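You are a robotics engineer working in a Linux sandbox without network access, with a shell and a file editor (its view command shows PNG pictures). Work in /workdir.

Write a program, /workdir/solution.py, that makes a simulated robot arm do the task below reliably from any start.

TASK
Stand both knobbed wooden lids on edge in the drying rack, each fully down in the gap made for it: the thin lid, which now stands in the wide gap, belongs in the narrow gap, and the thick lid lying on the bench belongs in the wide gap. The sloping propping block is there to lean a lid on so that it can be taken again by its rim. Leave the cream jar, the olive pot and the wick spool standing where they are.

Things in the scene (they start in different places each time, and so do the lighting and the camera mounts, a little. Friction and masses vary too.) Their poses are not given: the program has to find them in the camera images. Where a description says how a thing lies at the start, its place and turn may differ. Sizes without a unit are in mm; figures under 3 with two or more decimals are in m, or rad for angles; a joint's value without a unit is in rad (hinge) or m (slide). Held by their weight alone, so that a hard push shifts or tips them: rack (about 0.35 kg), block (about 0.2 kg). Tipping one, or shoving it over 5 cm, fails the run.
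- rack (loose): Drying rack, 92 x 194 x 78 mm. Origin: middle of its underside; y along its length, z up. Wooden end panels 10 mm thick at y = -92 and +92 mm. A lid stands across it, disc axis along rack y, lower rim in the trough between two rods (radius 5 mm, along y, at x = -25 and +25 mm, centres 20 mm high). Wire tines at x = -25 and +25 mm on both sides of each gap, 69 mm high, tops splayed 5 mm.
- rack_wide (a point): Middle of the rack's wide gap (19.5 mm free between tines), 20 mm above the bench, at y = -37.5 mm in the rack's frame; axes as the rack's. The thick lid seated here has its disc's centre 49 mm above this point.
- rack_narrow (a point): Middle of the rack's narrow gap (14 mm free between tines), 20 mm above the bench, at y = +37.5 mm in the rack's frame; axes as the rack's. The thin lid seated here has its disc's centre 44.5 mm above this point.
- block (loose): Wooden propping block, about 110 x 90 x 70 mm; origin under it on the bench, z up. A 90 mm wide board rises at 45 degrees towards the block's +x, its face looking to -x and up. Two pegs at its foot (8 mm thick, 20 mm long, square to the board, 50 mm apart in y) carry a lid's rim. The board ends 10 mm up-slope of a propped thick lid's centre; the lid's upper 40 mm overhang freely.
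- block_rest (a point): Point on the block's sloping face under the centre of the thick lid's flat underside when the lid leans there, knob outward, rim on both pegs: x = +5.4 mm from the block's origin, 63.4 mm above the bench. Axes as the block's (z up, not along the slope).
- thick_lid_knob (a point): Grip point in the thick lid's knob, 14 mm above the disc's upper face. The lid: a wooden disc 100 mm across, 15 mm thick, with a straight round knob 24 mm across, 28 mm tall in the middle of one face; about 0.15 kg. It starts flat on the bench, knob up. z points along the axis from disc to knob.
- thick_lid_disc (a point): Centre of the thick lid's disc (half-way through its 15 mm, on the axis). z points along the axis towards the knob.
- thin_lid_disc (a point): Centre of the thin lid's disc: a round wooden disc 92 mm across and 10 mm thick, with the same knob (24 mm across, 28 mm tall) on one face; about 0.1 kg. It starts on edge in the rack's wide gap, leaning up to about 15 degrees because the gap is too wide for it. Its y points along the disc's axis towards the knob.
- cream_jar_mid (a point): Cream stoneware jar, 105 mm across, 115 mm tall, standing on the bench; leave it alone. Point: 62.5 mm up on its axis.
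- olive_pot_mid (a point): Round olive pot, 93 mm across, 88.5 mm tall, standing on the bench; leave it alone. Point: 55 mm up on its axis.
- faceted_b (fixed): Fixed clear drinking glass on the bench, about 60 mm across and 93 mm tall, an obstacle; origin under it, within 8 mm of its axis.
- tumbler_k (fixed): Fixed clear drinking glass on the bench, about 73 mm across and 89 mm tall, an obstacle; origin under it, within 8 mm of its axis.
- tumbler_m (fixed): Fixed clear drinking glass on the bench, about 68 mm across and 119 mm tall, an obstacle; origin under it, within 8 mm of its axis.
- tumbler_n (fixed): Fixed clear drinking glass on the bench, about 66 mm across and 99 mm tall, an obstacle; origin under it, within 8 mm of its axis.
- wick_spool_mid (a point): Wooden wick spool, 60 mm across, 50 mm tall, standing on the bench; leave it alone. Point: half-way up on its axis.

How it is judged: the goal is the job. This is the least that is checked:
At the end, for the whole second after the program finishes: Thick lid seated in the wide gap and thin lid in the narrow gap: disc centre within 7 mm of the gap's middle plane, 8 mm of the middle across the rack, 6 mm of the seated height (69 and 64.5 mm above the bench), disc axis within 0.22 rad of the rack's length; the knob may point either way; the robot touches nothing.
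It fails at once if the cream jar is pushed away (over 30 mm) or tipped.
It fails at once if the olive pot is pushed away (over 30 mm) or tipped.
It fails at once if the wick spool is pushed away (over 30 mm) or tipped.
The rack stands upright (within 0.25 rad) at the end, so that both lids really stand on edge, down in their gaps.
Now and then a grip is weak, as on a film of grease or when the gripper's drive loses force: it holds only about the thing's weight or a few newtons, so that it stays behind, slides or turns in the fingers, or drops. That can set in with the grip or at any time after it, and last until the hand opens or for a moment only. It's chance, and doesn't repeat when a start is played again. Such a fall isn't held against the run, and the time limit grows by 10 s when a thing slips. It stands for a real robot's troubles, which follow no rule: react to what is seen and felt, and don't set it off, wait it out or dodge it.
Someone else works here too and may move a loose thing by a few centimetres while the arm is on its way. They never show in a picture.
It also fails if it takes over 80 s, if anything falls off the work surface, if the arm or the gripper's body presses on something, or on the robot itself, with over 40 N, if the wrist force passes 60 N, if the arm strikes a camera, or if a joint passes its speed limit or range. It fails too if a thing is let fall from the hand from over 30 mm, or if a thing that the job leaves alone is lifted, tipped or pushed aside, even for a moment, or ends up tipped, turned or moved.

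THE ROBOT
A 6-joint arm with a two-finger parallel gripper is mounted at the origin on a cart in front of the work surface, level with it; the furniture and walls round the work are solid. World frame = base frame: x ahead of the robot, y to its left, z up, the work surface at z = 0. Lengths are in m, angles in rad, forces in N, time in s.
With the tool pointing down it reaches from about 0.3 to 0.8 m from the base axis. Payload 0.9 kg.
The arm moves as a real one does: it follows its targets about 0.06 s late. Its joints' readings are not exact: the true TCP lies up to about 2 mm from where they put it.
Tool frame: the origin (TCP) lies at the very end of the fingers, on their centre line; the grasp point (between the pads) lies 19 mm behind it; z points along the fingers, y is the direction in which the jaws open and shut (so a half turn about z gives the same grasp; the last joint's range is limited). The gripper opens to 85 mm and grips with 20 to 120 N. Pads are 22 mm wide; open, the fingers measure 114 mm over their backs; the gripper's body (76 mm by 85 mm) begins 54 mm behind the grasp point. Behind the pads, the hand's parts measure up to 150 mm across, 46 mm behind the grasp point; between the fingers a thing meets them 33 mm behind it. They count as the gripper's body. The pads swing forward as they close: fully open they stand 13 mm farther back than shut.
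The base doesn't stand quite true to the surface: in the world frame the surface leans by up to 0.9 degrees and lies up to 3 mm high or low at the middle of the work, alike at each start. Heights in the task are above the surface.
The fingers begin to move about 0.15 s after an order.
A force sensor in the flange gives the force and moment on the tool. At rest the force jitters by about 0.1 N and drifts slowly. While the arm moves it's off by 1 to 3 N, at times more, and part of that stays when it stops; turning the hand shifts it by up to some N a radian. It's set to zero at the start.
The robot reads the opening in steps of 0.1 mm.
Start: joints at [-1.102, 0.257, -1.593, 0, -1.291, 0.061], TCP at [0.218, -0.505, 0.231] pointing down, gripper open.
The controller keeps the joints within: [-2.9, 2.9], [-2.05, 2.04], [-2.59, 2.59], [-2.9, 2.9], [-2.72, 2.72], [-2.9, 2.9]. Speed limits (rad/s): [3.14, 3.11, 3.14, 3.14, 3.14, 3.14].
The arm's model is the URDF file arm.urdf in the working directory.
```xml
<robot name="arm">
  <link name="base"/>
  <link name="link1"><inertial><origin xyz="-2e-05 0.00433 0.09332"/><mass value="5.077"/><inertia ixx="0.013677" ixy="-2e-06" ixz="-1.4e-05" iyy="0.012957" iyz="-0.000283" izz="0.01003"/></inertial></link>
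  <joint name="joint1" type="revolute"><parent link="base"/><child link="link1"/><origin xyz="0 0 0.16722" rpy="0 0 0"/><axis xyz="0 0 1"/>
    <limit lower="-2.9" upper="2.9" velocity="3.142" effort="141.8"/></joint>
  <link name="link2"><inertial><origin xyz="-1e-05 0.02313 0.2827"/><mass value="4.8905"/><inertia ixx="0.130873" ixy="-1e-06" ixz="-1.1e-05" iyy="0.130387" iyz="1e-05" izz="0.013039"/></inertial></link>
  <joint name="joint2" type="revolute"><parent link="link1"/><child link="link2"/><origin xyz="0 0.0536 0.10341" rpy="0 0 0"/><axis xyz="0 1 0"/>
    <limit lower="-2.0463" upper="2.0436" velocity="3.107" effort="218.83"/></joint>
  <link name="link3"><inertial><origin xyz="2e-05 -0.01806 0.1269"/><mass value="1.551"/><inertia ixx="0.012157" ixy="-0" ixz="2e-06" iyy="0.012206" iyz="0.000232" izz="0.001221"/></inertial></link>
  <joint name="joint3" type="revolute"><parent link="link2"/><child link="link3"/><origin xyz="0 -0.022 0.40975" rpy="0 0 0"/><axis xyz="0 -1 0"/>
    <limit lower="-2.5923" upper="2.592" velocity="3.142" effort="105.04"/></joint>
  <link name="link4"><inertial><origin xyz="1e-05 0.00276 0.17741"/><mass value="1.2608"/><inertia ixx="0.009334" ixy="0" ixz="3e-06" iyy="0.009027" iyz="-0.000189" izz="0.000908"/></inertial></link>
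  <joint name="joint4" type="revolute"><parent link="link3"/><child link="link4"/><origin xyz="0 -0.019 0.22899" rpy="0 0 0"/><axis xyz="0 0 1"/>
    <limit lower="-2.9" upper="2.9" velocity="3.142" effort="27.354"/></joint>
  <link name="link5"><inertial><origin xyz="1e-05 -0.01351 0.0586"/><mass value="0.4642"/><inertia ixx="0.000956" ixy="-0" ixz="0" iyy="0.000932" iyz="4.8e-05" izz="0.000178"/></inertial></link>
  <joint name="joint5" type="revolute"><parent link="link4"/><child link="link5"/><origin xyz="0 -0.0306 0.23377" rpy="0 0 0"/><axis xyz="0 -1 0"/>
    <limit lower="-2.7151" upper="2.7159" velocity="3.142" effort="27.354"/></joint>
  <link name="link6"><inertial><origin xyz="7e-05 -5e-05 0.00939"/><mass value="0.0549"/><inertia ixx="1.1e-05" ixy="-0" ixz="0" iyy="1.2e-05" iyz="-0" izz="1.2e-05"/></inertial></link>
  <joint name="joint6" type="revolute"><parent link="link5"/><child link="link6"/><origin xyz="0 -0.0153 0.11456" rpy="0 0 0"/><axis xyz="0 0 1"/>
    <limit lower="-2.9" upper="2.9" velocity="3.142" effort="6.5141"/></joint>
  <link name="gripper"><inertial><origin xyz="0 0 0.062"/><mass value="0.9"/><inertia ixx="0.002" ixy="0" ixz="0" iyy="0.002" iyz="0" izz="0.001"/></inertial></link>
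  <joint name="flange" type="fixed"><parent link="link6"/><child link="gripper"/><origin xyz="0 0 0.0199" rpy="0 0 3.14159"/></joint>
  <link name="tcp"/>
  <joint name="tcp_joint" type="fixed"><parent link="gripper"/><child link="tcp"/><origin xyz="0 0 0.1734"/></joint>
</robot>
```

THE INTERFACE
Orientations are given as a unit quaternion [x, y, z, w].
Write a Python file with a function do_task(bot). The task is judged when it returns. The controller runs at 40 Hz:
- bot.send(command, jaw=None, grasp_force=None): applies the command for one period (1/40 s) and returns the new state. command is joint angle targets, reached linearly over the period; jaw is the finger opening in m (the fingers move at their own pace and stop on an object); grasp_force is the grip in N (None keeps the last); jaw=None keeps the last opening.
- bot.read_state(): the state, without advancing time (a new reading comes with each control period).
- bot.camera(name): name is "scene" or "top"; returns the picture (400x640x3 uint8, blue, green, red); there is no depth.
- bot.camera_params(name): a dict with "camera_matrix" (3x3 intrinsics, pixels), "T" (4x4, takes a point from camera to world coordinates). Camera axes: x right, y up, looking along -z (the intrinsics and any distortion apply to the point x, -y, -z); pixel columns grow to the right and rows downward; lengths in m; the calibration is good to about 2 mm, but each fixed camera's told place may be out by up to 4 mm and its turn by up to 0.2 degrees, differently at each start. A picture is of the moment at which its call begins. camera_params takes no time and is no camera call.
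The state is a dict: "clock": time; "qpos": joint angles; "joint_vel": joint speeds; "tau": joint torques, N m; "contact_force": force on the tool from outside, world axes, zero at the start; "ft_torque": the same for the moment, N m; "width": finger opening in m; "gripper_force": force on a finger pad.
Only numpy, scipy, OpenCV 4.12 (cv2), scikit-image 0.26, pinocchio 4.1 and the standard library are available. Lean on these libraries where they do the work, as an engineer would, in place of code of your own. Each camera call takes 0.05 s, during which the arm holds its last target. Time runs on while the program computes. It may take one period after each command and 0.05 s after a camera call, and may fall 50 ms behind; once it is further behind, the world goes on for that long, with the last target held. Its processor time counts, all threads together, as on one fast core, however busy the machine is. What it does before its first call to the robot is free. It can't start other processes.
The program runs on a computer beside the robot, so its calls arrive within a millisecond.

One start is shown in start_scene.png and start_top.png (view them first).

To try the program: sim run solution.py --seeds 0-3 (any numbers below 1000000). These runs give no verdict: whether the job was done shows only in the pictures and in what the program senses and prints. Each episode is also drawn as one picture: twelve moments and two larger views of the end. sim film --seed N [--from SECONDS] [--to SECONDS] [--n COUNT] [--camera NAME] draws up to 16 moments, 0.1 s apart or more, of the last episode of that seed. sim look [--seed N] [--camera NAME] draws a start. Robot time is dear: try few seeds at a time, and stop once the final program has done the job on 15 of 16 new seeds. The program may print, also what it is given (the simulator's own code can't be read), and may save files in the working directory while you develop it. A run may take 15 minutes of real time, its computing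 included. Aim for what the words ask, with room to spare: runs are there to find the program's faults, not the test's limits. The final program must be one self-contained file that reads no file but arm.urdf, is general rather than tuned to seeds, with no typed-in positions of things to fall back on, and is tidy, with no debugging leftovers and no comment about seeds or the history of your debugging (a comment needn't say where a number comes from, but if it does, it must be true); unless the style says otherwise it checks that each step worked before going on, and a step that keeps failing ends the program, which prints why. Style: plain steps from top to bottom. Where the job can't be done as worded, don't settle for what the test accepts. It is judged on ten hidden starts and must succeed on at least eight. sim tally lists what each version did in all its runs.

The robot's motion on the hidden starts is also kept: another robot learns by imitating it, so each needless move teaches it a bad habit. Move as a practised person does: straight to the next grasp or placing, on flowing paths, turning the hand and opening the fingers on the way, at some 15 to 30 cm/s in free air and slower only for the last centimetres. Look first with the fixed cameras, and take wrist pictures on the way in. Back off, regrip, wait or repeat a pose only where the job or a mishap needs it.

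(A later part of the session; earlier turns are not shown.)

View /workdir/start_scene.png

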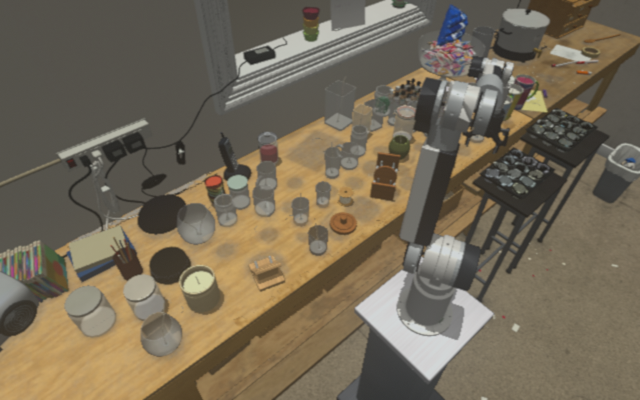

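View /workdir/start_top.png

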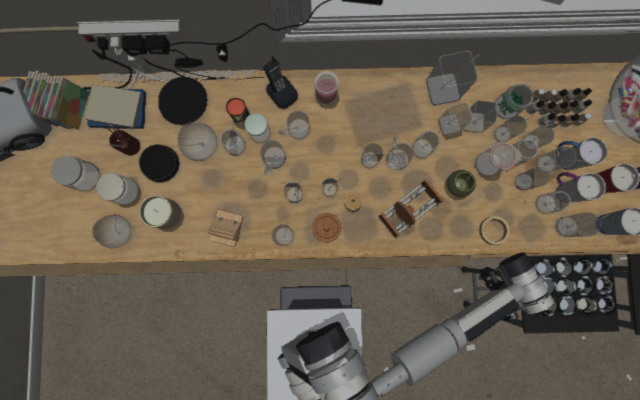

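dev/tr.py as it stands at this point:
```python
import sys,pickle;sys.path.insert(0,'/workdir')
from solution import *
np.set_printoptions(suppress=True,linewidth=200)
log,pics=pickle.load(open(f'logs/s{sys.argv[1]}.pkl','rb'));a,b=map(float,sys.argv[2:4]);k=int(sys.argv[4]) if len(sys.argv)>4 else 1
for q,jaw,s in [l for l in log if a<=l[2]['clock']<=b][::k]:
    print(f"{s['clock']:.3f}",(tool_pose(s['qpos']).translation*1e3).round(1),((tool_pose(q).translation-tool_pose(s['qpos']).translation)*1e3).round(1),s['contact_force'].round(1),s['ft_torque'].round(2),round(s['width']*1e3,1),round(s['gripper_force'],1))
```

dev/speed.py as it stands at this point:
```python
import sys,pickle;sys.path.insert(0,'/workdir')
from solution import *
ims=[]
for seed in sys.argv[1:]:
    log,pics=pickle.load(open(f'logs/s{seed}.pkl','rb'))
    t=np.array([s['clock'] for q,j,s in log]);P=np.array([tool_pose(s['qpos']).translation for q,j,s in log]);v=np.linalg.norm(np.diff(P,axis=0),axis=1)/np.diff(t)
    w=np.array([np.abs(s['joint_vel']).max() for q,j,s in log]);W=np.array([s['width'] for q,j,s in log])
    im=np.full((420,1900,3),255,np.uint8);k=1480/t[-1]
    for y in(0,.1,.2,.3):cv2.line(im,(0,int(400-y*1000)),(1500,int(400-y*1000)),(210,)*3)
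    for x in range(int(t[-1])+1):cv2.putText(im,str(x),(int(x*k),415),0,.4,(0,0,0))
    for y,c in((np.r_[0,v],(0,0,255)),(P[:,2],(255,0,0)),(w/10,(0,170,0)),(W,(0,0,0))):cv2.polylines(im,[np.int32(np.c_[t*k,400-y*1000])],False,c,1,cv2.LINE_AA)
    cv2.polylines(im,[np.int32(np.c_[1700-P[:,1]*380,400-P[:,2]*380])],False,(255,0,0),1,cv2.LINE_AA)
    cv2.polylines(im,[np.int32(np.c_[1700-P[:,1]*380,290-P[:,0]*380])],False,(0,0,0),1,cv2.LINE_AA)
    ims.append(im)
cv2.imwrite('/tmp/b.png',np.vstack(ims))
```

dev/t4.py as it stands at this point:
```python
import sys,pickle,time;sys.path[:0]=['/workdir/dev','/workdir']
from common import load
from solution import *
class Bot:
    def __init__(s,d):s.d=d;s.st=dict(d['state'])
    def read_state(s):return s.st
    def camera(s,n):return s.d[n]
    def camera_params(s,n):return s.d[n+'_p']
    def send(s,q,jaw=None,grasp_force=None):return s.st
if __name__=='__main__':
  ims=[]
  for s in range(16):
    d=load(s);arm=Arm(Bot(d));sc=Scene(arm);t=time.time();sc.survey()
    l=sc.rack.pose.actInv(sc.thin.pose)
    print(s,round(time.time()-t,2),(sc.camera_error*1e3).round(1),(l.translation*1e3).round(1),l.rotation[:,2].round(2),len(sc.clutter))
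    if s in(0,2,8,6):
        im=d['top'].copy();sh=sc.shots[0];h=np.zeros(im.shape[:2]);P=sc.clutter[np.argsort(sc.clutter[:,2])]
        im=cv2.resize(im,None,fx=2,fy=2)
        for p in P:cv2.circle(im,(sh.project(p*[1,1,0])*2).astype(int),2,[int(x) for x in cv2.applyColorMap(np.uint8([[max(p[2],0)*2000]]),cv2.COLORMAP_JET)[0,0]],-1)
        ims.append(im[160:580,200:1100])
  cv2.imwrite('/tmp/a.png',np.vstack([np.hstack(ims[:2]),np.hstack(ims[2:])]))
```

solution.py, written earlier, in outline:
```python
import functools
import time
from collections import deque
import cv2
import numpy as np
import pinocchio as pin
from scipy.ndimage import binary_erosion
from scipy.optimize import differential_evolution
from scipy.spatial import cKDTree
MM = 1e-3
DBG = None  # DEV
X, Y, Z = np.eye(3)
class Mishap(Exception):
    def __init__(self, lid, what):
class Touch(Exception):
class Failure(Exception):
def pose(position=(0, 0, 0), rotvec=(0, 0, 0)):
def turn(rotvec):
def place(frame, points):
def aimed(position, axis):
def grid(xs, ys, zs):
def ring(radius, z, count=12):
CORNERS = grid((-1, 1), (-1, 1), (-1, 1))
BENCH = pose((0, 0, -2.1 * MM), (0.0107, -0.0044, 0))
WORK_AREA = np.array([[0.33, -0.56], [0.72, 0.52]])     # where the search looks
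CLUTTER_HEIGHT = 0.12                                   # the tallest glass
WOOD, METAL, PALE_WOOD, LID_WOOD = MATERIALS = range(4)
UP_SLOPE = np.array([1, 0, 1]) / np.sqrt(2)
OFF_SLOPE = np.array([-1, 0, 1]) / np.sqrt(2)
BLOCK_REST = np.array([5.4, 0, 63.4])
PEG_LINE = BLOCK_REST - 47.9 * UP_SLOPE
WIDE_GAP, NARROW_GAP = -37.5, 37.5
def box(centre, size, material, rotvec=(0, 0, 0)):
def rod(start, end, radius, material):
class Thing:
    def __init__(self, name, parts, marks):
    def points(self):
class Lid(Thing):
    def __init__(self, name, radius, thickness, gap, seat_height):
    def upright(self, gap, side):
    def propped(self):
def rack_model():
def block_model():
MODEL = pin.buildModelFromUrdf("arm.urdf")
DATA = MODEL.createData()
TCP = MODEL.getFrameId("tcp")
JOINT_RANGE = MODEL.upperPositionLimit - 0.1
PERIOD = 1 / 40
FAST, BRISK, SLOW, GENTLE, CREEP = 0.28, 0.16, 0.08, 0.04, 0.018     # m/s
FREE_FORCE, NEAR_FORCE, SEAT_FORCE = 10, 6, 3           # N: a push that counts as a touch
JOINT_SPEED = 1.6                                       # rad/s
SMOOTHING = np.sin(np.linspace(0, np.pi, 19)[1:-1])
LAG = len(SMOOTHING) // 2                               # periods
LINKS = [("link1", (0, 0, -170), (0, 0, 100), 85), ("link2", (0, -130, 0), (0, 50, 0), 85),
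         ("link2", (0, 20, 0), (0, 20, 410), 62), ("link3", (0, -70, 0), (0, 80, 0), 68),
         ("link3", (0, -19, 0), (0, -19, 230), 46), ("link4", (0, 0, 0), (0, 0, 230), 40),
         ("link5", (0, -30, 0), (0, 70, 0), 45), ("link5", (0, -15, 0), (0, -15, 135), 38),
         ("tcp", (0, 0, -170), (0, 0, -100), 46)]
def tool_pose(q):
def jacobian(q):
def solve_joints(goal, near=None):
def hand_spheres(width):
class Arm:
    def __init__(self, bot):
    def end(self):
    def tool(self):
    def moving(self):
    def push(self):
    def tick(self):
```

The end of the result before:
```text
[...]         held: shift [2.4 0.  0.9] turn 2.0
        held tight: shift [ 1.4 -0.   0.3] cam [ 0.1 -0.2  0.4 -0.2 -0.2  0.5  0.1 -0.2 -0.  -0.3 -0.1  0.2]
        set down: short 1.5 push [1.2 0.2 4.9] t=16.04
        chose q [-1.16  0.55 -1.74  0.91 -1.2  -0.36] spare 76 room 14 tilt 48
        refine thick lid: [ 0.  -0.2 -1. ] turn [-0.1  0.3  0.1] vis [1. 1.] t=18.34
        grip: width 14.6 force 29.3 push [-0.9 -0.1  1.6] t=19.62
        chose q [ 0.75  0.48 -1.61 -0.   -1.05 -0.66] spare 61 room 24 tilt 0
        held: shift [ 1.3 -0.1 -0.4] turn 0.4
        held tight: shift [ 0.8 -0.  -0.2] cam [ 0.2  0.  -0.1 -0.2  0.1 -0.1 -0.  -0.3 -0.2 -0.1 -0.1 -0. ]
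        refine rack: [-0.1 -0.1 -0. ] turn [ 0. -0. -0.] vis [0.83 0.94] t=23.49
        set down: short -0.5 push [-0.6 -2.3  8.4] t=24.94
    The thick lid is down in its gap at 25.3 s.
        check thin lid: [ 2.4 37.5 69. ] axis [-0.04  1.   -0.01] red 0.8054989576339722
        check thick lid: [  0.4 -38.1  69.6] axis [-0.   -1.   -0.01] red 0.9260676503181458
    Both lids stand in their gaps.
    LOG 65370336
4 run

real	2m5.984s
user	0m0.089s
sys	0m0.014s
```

```bash
cd /workdir; ls -t pics | head -5; python3 dev/tr.py 7 7.3 8.6 2; python3 dev/speed.py 5 7; sim film --seed 5 --from 12.8 --to 17.6 --n 16 --camera scene; python3 - <<'E'
import cv2,glob,os,numpy as np
fs=sorted(glob.glob('pics/film_*'),key=os.path.getmtime)[-4:];print(sorted(fs))
cv2.imwrite('/tmp/a.png',np.vstack([cv2.resize(cv2.imread(f)[800:1000,100:1100],None,fx=1.9,fy=1.9,interpolation=cv2.INTER_CUBIC) for f in sorted(fs)]))
E
```

View /tmp/a.png

View /tmp/b.png

```text
film_28_7.png
film_28_6.png
film_28_5.png
film_28_4.png
film_24_1.png
7.317 [530.1 365.8 123.3] [-0.5  1.1 -2.9] [-6.1 -0.7 -0.3] [0.02 0.31 0.09] 9.3 31.6
7.367 [530.1 365.8 119.9] [-0.5  1.1 -2.4] [-6.2 -0.7 -0.8] [0.01 0.31 0.09] 9.3 31.6
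7.417 [530.1 365.8 117. ] [-0.5  1.  -2. ] [-6.7 -1.3 -0.8] [0.01 0.29 0.09] 9.3 31.6
7.467 [530.  366.  114.6] [-0.4  0.9 -1.7] [-5.8 -1.5 -0.9] [-0.    0.24  0.08] 9.3 31.6
7.517 [530.  366.2 112.4] [-0.4  0.7 -1.7] [-6.1 -1.2 -0.6] [-0.02  0.2   0.08] 9.3 31.6
7.567 [530.  366.4 110.5] [-0.4  0.5 -1.7] [-5.7 -1.4 -0.3] [-0.01  0.16  0.07] 9.3 31.5
7.617 [530.  366.5 108.6] [-0.4  0.3 -1.9] [-5.5 -0.9 -0.6] [-0.01  0.15  0.08] 9.3 31.5
7.667 [529.9 366.7 106.7] [-0.4  0.2 -2. ] [-5.5 -0.7 -0.8] [-0.01  0.14  0.07] 9.3 31.5
7.717 [529.9 366.7 104.7] [-0.3  0.1 -2. ] [-5.5 -1.1 -0.9] [-0.01  0.15  0.07] 9.3 31.5
7.767 [529.8 366.8 102.7] [-0.2  0.1 -1.9] [-5.4 -1.3 -0.7] [-0.01  0.14  0.08] 9.3 31.5
7.817 [529.7 366.8 100.7] [-0.1  0.  -1.7] [-5.2 -0.8 -1. ] [-0.01  0.14  0.07] 9.3 31.5
7.867 [529.6 366.8  98.8] [-0.1  0.  -1.4] [-5.3 -0.9 -0.5] [-0.02  0.14  0.07] 9.3 31.5
7.917 [529.6 366.8  97.1] [-0.   0.  -1.2] [-5.8 -1.1 -0.7] [-0.01  0.15  0.07] 9.3 31.5
7.967 [529.6 366.7  95.8] [-0.1  0.1 -1.2] [-7.2 -2.7  9.7] [-0.28  0.39  0.08] 9.3 33.1
8.117 [529.8 366.6  95.7] [-0.2  0.1  0.1] [-7.7 -1.6 13.2] [-0.08  0.6   0.05] 9.3 33.5
8.167 [529.8 366.6  95.7] [-0.2  0.1  0.1] [-7.7 -1.5 13.2] [-0.07  0.61  0.06] 9.3 33.5
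8.217 [529.8 366.6  95.7] [-0.2  0.1  0.1] [-7.7 -1.7 13.2] [-0.08  0.61  0.07] 9.3 33.5
8.267 [529.7 366.5  95.4] [-0.1  0.2  0.4] [-5.8 -1.5 -0.4] [-0.03  0.15  0.07] 11.6 0.0
8.317 [529.6 366.5  95.4] [-0.   0.2  0.4] [-6.1 -1.4 -0.1] [-0.03  0.15  0.08] 18.9 0.0
8.367 [529.6 366.5  95.4] [-0.   0.2  0.7] [-5.4 -1.4  0.1] [-0.03  0.13  0.07] 26.2 0.0
8.417 [529.7 366.5  95.4] [-0.   0.2  1.6] [-5.6 -1.1  0.5] [-0.02  0.14  0.07] 33.8 0.0
8.467 [529.7 366.5  95.4] [-0.   0.2  3.6] [-5.5 -1.2  0.3] [-0.02  0.14  0.07] 41.2 0.0
8.517 [529.  366.   95.5] [0.6 0.8 6.8] [-5.5 -1.  -0.1] [-0.01  0.12  0.07] 48.7 0.0
8.567 [527.8 365.   97.1] [1.8 1.8 9.9] [-5.9 -1.1 -1.1] [-0.04  0.15  0.07] 51.9 0.0
picture: /workdir/pics/part_1_5.png
['pics/film_28_4.png', 'pics/film_28_5.png', 'pics/film_28_6.png', 'pics/film_28_7.png']
```

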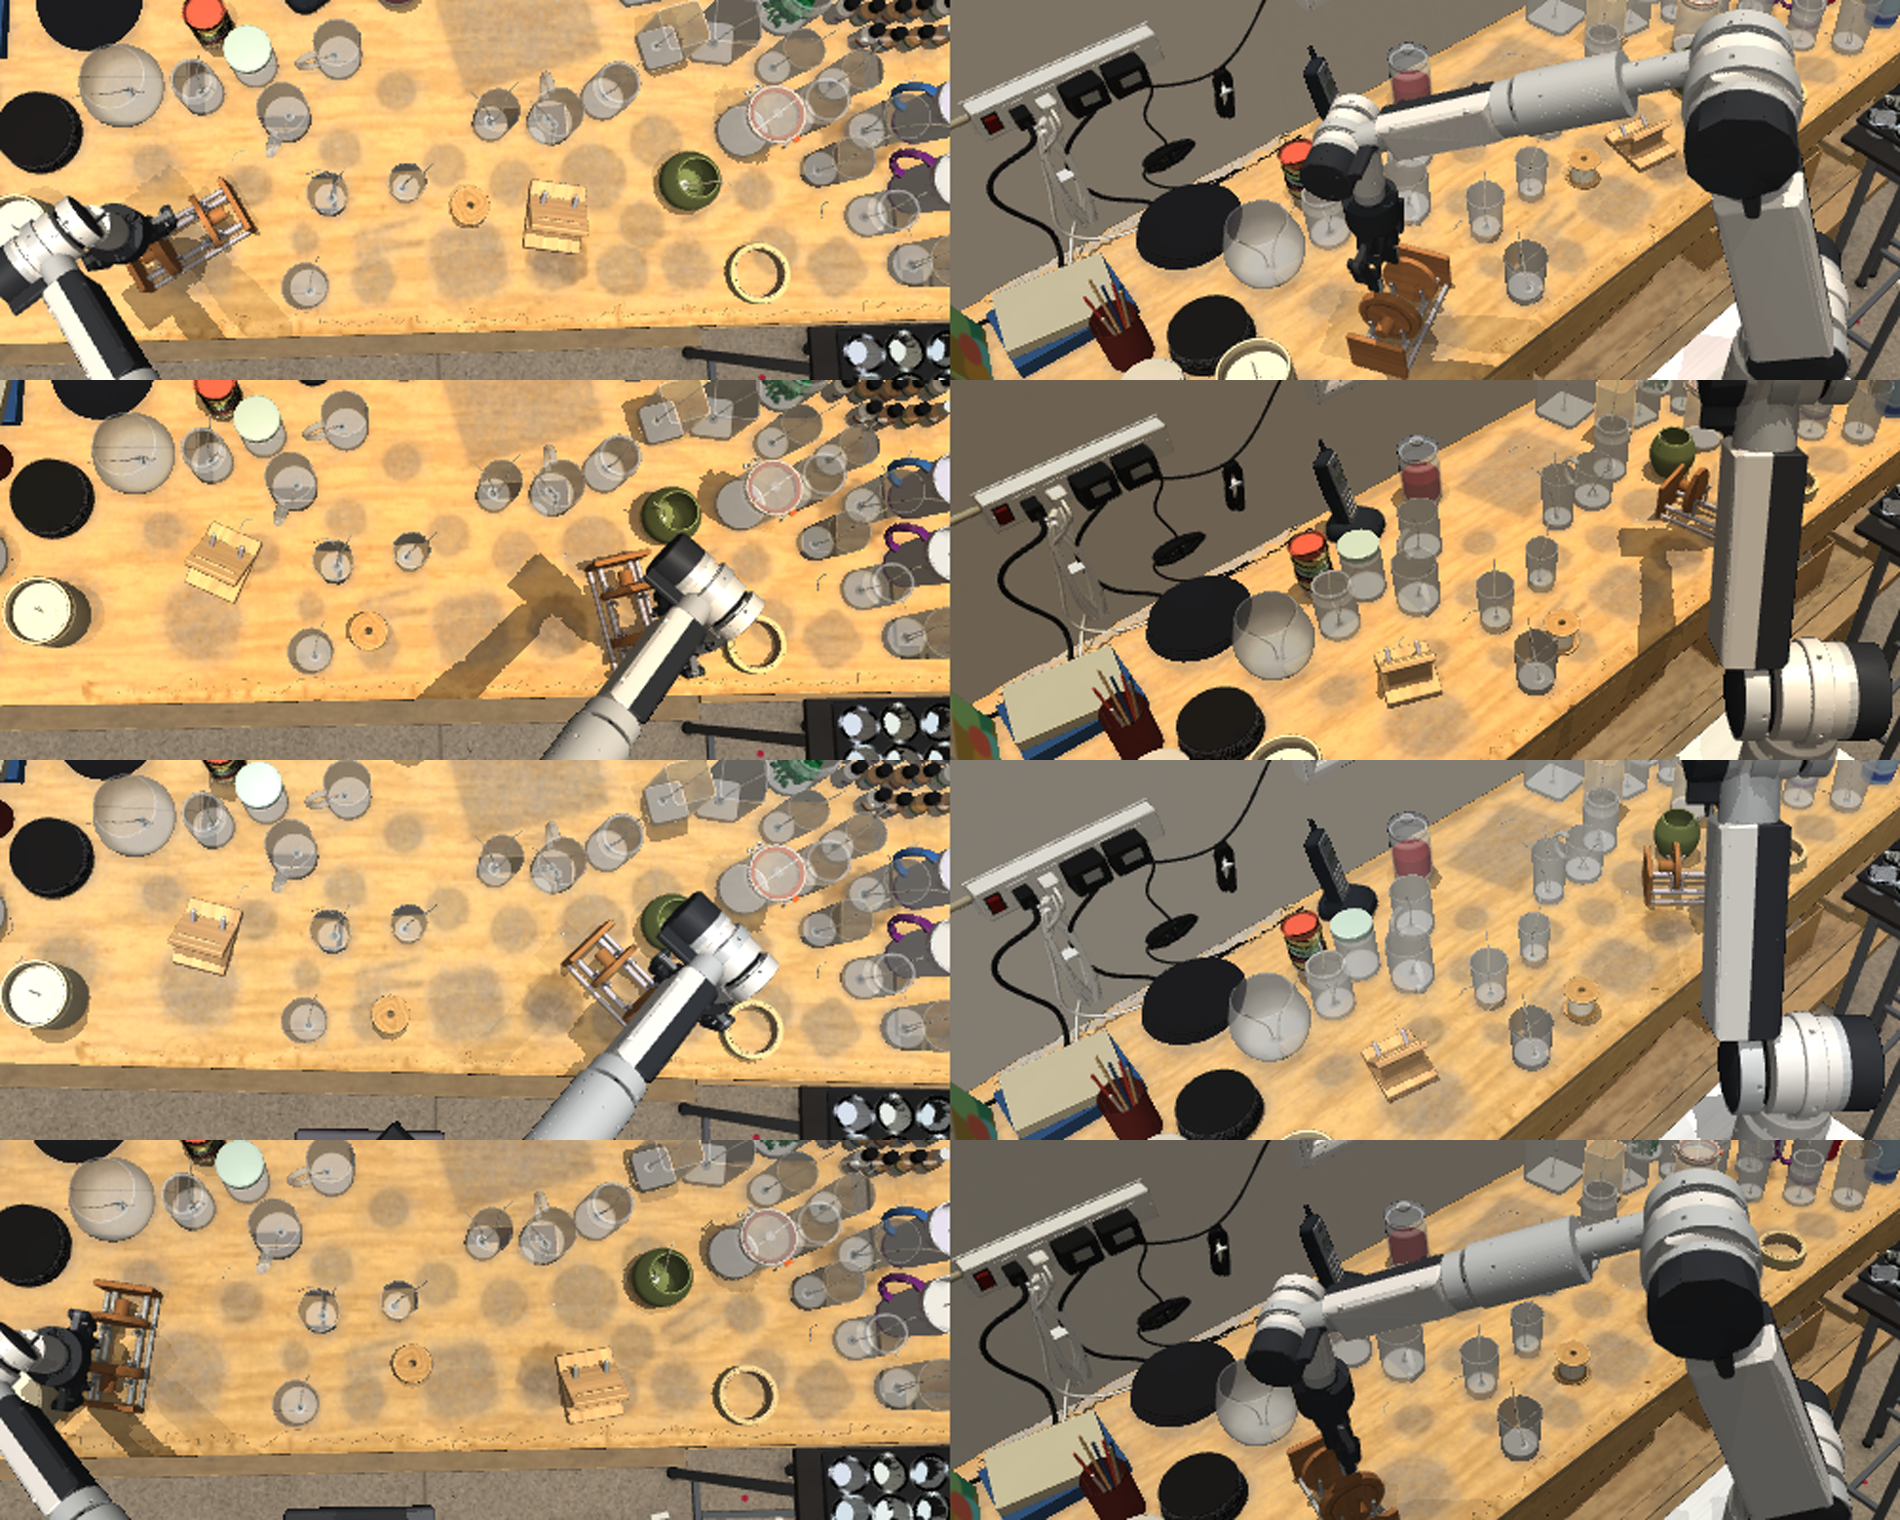

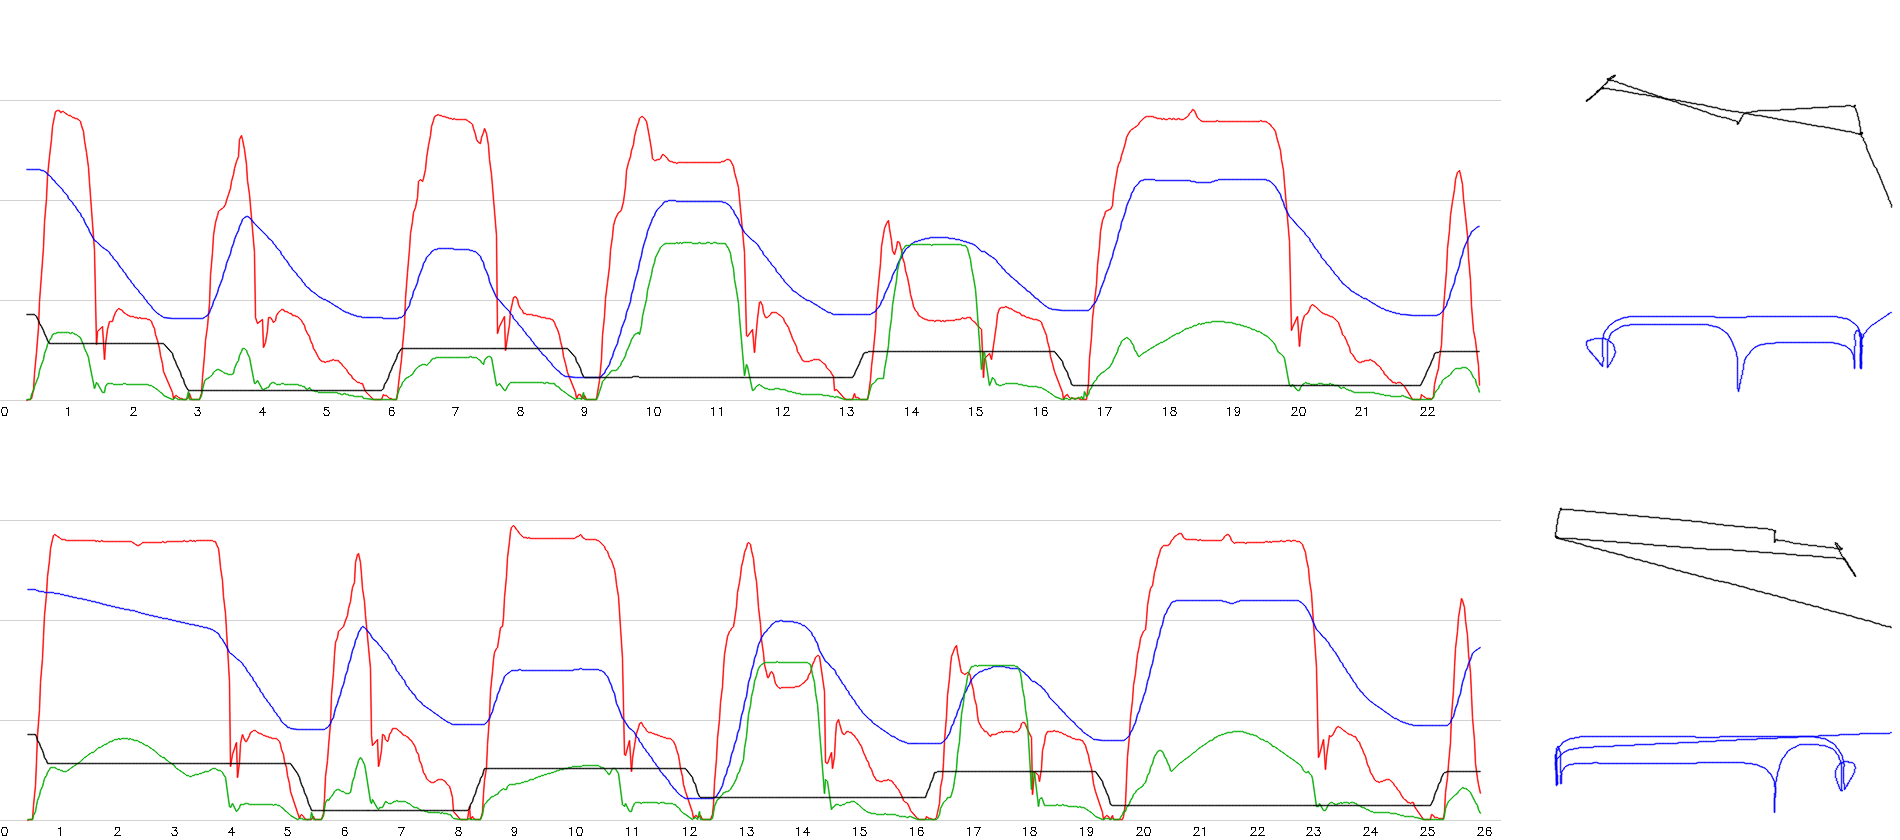

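```bash
cd /workdir; python3 dev/tr.py 7 5.1 6.1 2; cat > dev/t8.py <<'E'
from t4 import *
import solution
seed=sys.argv[1]
log,pics=pickle.load(open(f'logs/s{seed}.pkl','rb'))
d=dict(state=pics[0][3],top=pics[0][1],top_p=pics[0][2],scene=pics[1][1],scene_p=pics[1][2])
arm=Arm(Bot(d));sc=Scene(arm);sc.survey();rows=[]
for k in map(int,sys.argv[2:]):
    sc.shots=[Shot(im,p,e,st) for (n,im,p,st),e in zip(pics[k:k+2],sc.camera_error.reshape(2,6))]
    sc.thin.pose=sc.rack.pose*sc.thin.upright(37.5,1);sc.thick.pose=None
    sc.refine(sc.rack);solution.DBG=[]
    for sh in sc.shots:compare(sh,sc.rack,[sc.thin])
    rows.append(np.hstack([cv2.copyMakeBorder(a,0,85-a.shape[0],0,210-a.shape[1],0) for a in solution.DBG]));solution.DBG=None
    for i in range(3):sc.fit(sc.thin,LEANING,learn=False)
    l=sc.rack.pose.actInv(sc.thin.pose);print(pics[k][3]['clock'],(l.translation*1e3).round(1),l.rotation[:,2].round(2))
cv2.imwrite('/tmp/a.png',cv2.resize(np.vstack(rows),None,fx=4.5,fy=4.5,interpolation=cv2.INTER_CUBIC).clip(0,255).astype(np.uint8))
E
python3 dev/t8.py 7 8 10 16 20; for s in 1 4 5 6; do python3 dev/t8.py $s 12 16 | grep -v refine; done;  python3 dev/t8.py 7 8 10 16 >/dev/null
```

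View /tmp/a.png

```text
5.117 [454.9 378.5  91.4] [ 0.2  0.1 -0.3] [-5.7 -0.9  0.4] [-0.01  0.13  0.08] 56.0 0.0
5.267 [454.9 378.5  90.5] [0.2 0.  0.1] [-5.7 -1.2  0.7] [-0.02  0.14  0.08] 42.8 0.0
5.317 [455.1 378.6  90.5] [ 0.  -0.1 -0.1] [-5.9 -1.3  0.4] [-0.01  0.13  0.07] 35.3 0.0
5.367 [455.2 378.7  90.5] [-0.1 -0.1 -0.1] [-5.8 -1.3  0.4] [-0.02  0.12  0.07] 27.8 0.0
5.417 [455.2 378.7  90.5] [-0.1 -0.1 -0.1] [-5.8 -1.1  0.4] [-0.02  0.13  0.08] 20.2 0.0
5.467 [455.2 378.7  90.5] [-0.1 -0.1 -0.1] [-5.8 -1.1  0.3] [-0.02  0.14  0.08] 12.8 0.0
5.517 [455.3 378.6  90.5] [-0.2 -0.1 -0.1] [-5.5 -1.4  1.8] [-0.04  0.06  0.07] 9.4 29.5
5.567 [455.3 378.7  90.5] [-0.2 -0.1  0.2] [-5.8 -1.1  1.5] [-0.03  0.09  0.08] 9.4 29.5
5.617 [455.3 378.7  90.5] [-0.2 -0.1  1.1] [-5.7 -1.3  1.7] [-0.03  0.1   0.08] 9.4 29.5
5.667 [455.3 378.7  90.5] [-0.2 -0.1  3.1] [-5.6 -1.1  1.5] [-0.02  0.08  0.08] 9.4 29.5
5.717 [454.8 378.2  90.7] [0.4 0.4 6.2] [-5.1 -0.2 -0.5] [0.2  0.03 0.07] 9.4 29.3
5.767 [453.3 376.8  92.1] [1.9 1.9 9.4] [-6.4 -1.6 -2.1] [-0.04  0.16  0.07] 9.4 29.1
5.817 [452.6 376.1  96.2] [ 2.7  2.6 11.4] [-6.9 -1.9 -2.2] [-0.04  0.17  0.08] 9.4 29.0
5.867 [453.  376.5 103. ] [ 2.3  2.2 11.6] [-6.  -1.3 -1.4] [-0.03  0.14  0.07] 9.7 12.3
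5.917 [453.8 377.2 111.5] [ 1.5  1.5 10.9] [-6.3 -1.3 -1.8] [-0.01  0.13  0.07] 9.8 7.5
5.967 [454.4 377.8 120.7] [ 1.1  0.9 10.1] [-6.1 -1.7 -2. ] [-0.02  0.13  0.07] 9.3 31.5
6.017 [455.  378.3 130.3] [1.3 0.3 9.5] [-5.7 -1.5 -1.2] [-0.03  0.14  0.08] 9.3 31.5
6.067 [455.6 378.9 139.9] [ 2.6 -0.5  9.3] [-6.1 -1.  -2.1] [-0.03  0.15  0.07] 9.3 31.5
    refine rack: [ 0.1 -0.1 -0. ] turn [ 0.  -0.  -0.1] vis [0.63 0.93] t=0.00
7.9917 [ 0.5 36.8 65. ] [-0.04  1.    0.01]
    refine rack: [-0.  -0.1  0. ] turn [ 0. -0.  0.] vis [1. 1.] t=0.00
10.8917 [ 1.1 37.8 62.3] [-0.02  1.   -0.02]
    refine rack: [-0.  -0.1 -0. ] turn [ 0. -0.  0.] vis [1. 1.] t=0.00
16.0417 [ 1.  37.7 62.2] [-0.02  1.   -0.02]
    refine rack: [-0.  -0.1 -0. ] turn [ 0. -0.  0.] vis [1. 1.] t=0.00
19.2917 [ 1.  37.6 62.2] [-0.02  1.   -0.02]
8.7917 [ 0.4 34.9 64.5] [ 0.02  1.   -0.05]
12.9667 [-2.8 33.6 77. ] [-0.01  1.   -0.08]
Traceback (most recent call last):
  File "/workdir/dev/t8.py", line 12, in <module>
    rows.append(np.hstack([cv2.copyMakeBorder(a,0,85-a.shape[0],0,210-a.shape[1],0) for a in solution.DBG]));solution.DBG=None
                           ~~~~~~~~~~~~~~~~~~^^^^^^^^^^^^^^^^^^^^^^^^^^^^^^^^^^^^^^
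cv2.error: OpenCV(4.12.0) /io/opencv/modules/core/src/copy.cpp:1160: error: (-215:Assertion failed) top >= 0 && bottom >= 0 && left >= 0 && right >= 0 && _src.dims() <= 2 in function 'copyMakeBorder'

Traceback (most recent call last):
  File "/workdir/dev/t8.py", line 12, in <module>
    rows.append(np.hstack([cv2.copyMakeBorder(a,0,85-a.shape[0],0,210-a.shape[1],0) for a in solution.DBG]));solution.DBG=None
                           ~~~~~~~~~~~~~~~~~~^^^^^^^^^^^^^^^^^^^^^^^^^^^^^^^^^^^^^^
cv2.error: OpenCV(4.12.0) /io/opencv/modules/core/src/copy.cpp:1160: error: (-215:Assertion failed) top >= 0 && bottom >= 0 && left >= 0 && right >= 0 && _src.dims() <= 2 in function 'copyMakeBorder'

Traceback (most recent call last):
  File "/workdir/dev/t8.py", line 12, in <module>
    rows.append(np.hstack([cv2.copyMakeBorder(a,0,85-a.shape[0],0,210-a.shape[1],0) for a in solution.DBG]));solution.DBG=None
                           ~~~~~~~~~~~~~~~~~~^^^^^^^^^^^^^^^^^^^^^^^^^^^^^^^^^^^^^^
cv2.error: OpenCV(4.12.0) /io/opencv/modules/core/src/copy.cpp:1160: error: (-215:Assertion failed) top >= 0 && bottom >= 0 && left >= 0 && right >= 0 && _src.dims() <= 2 in function 'copyMakeBorder'
```

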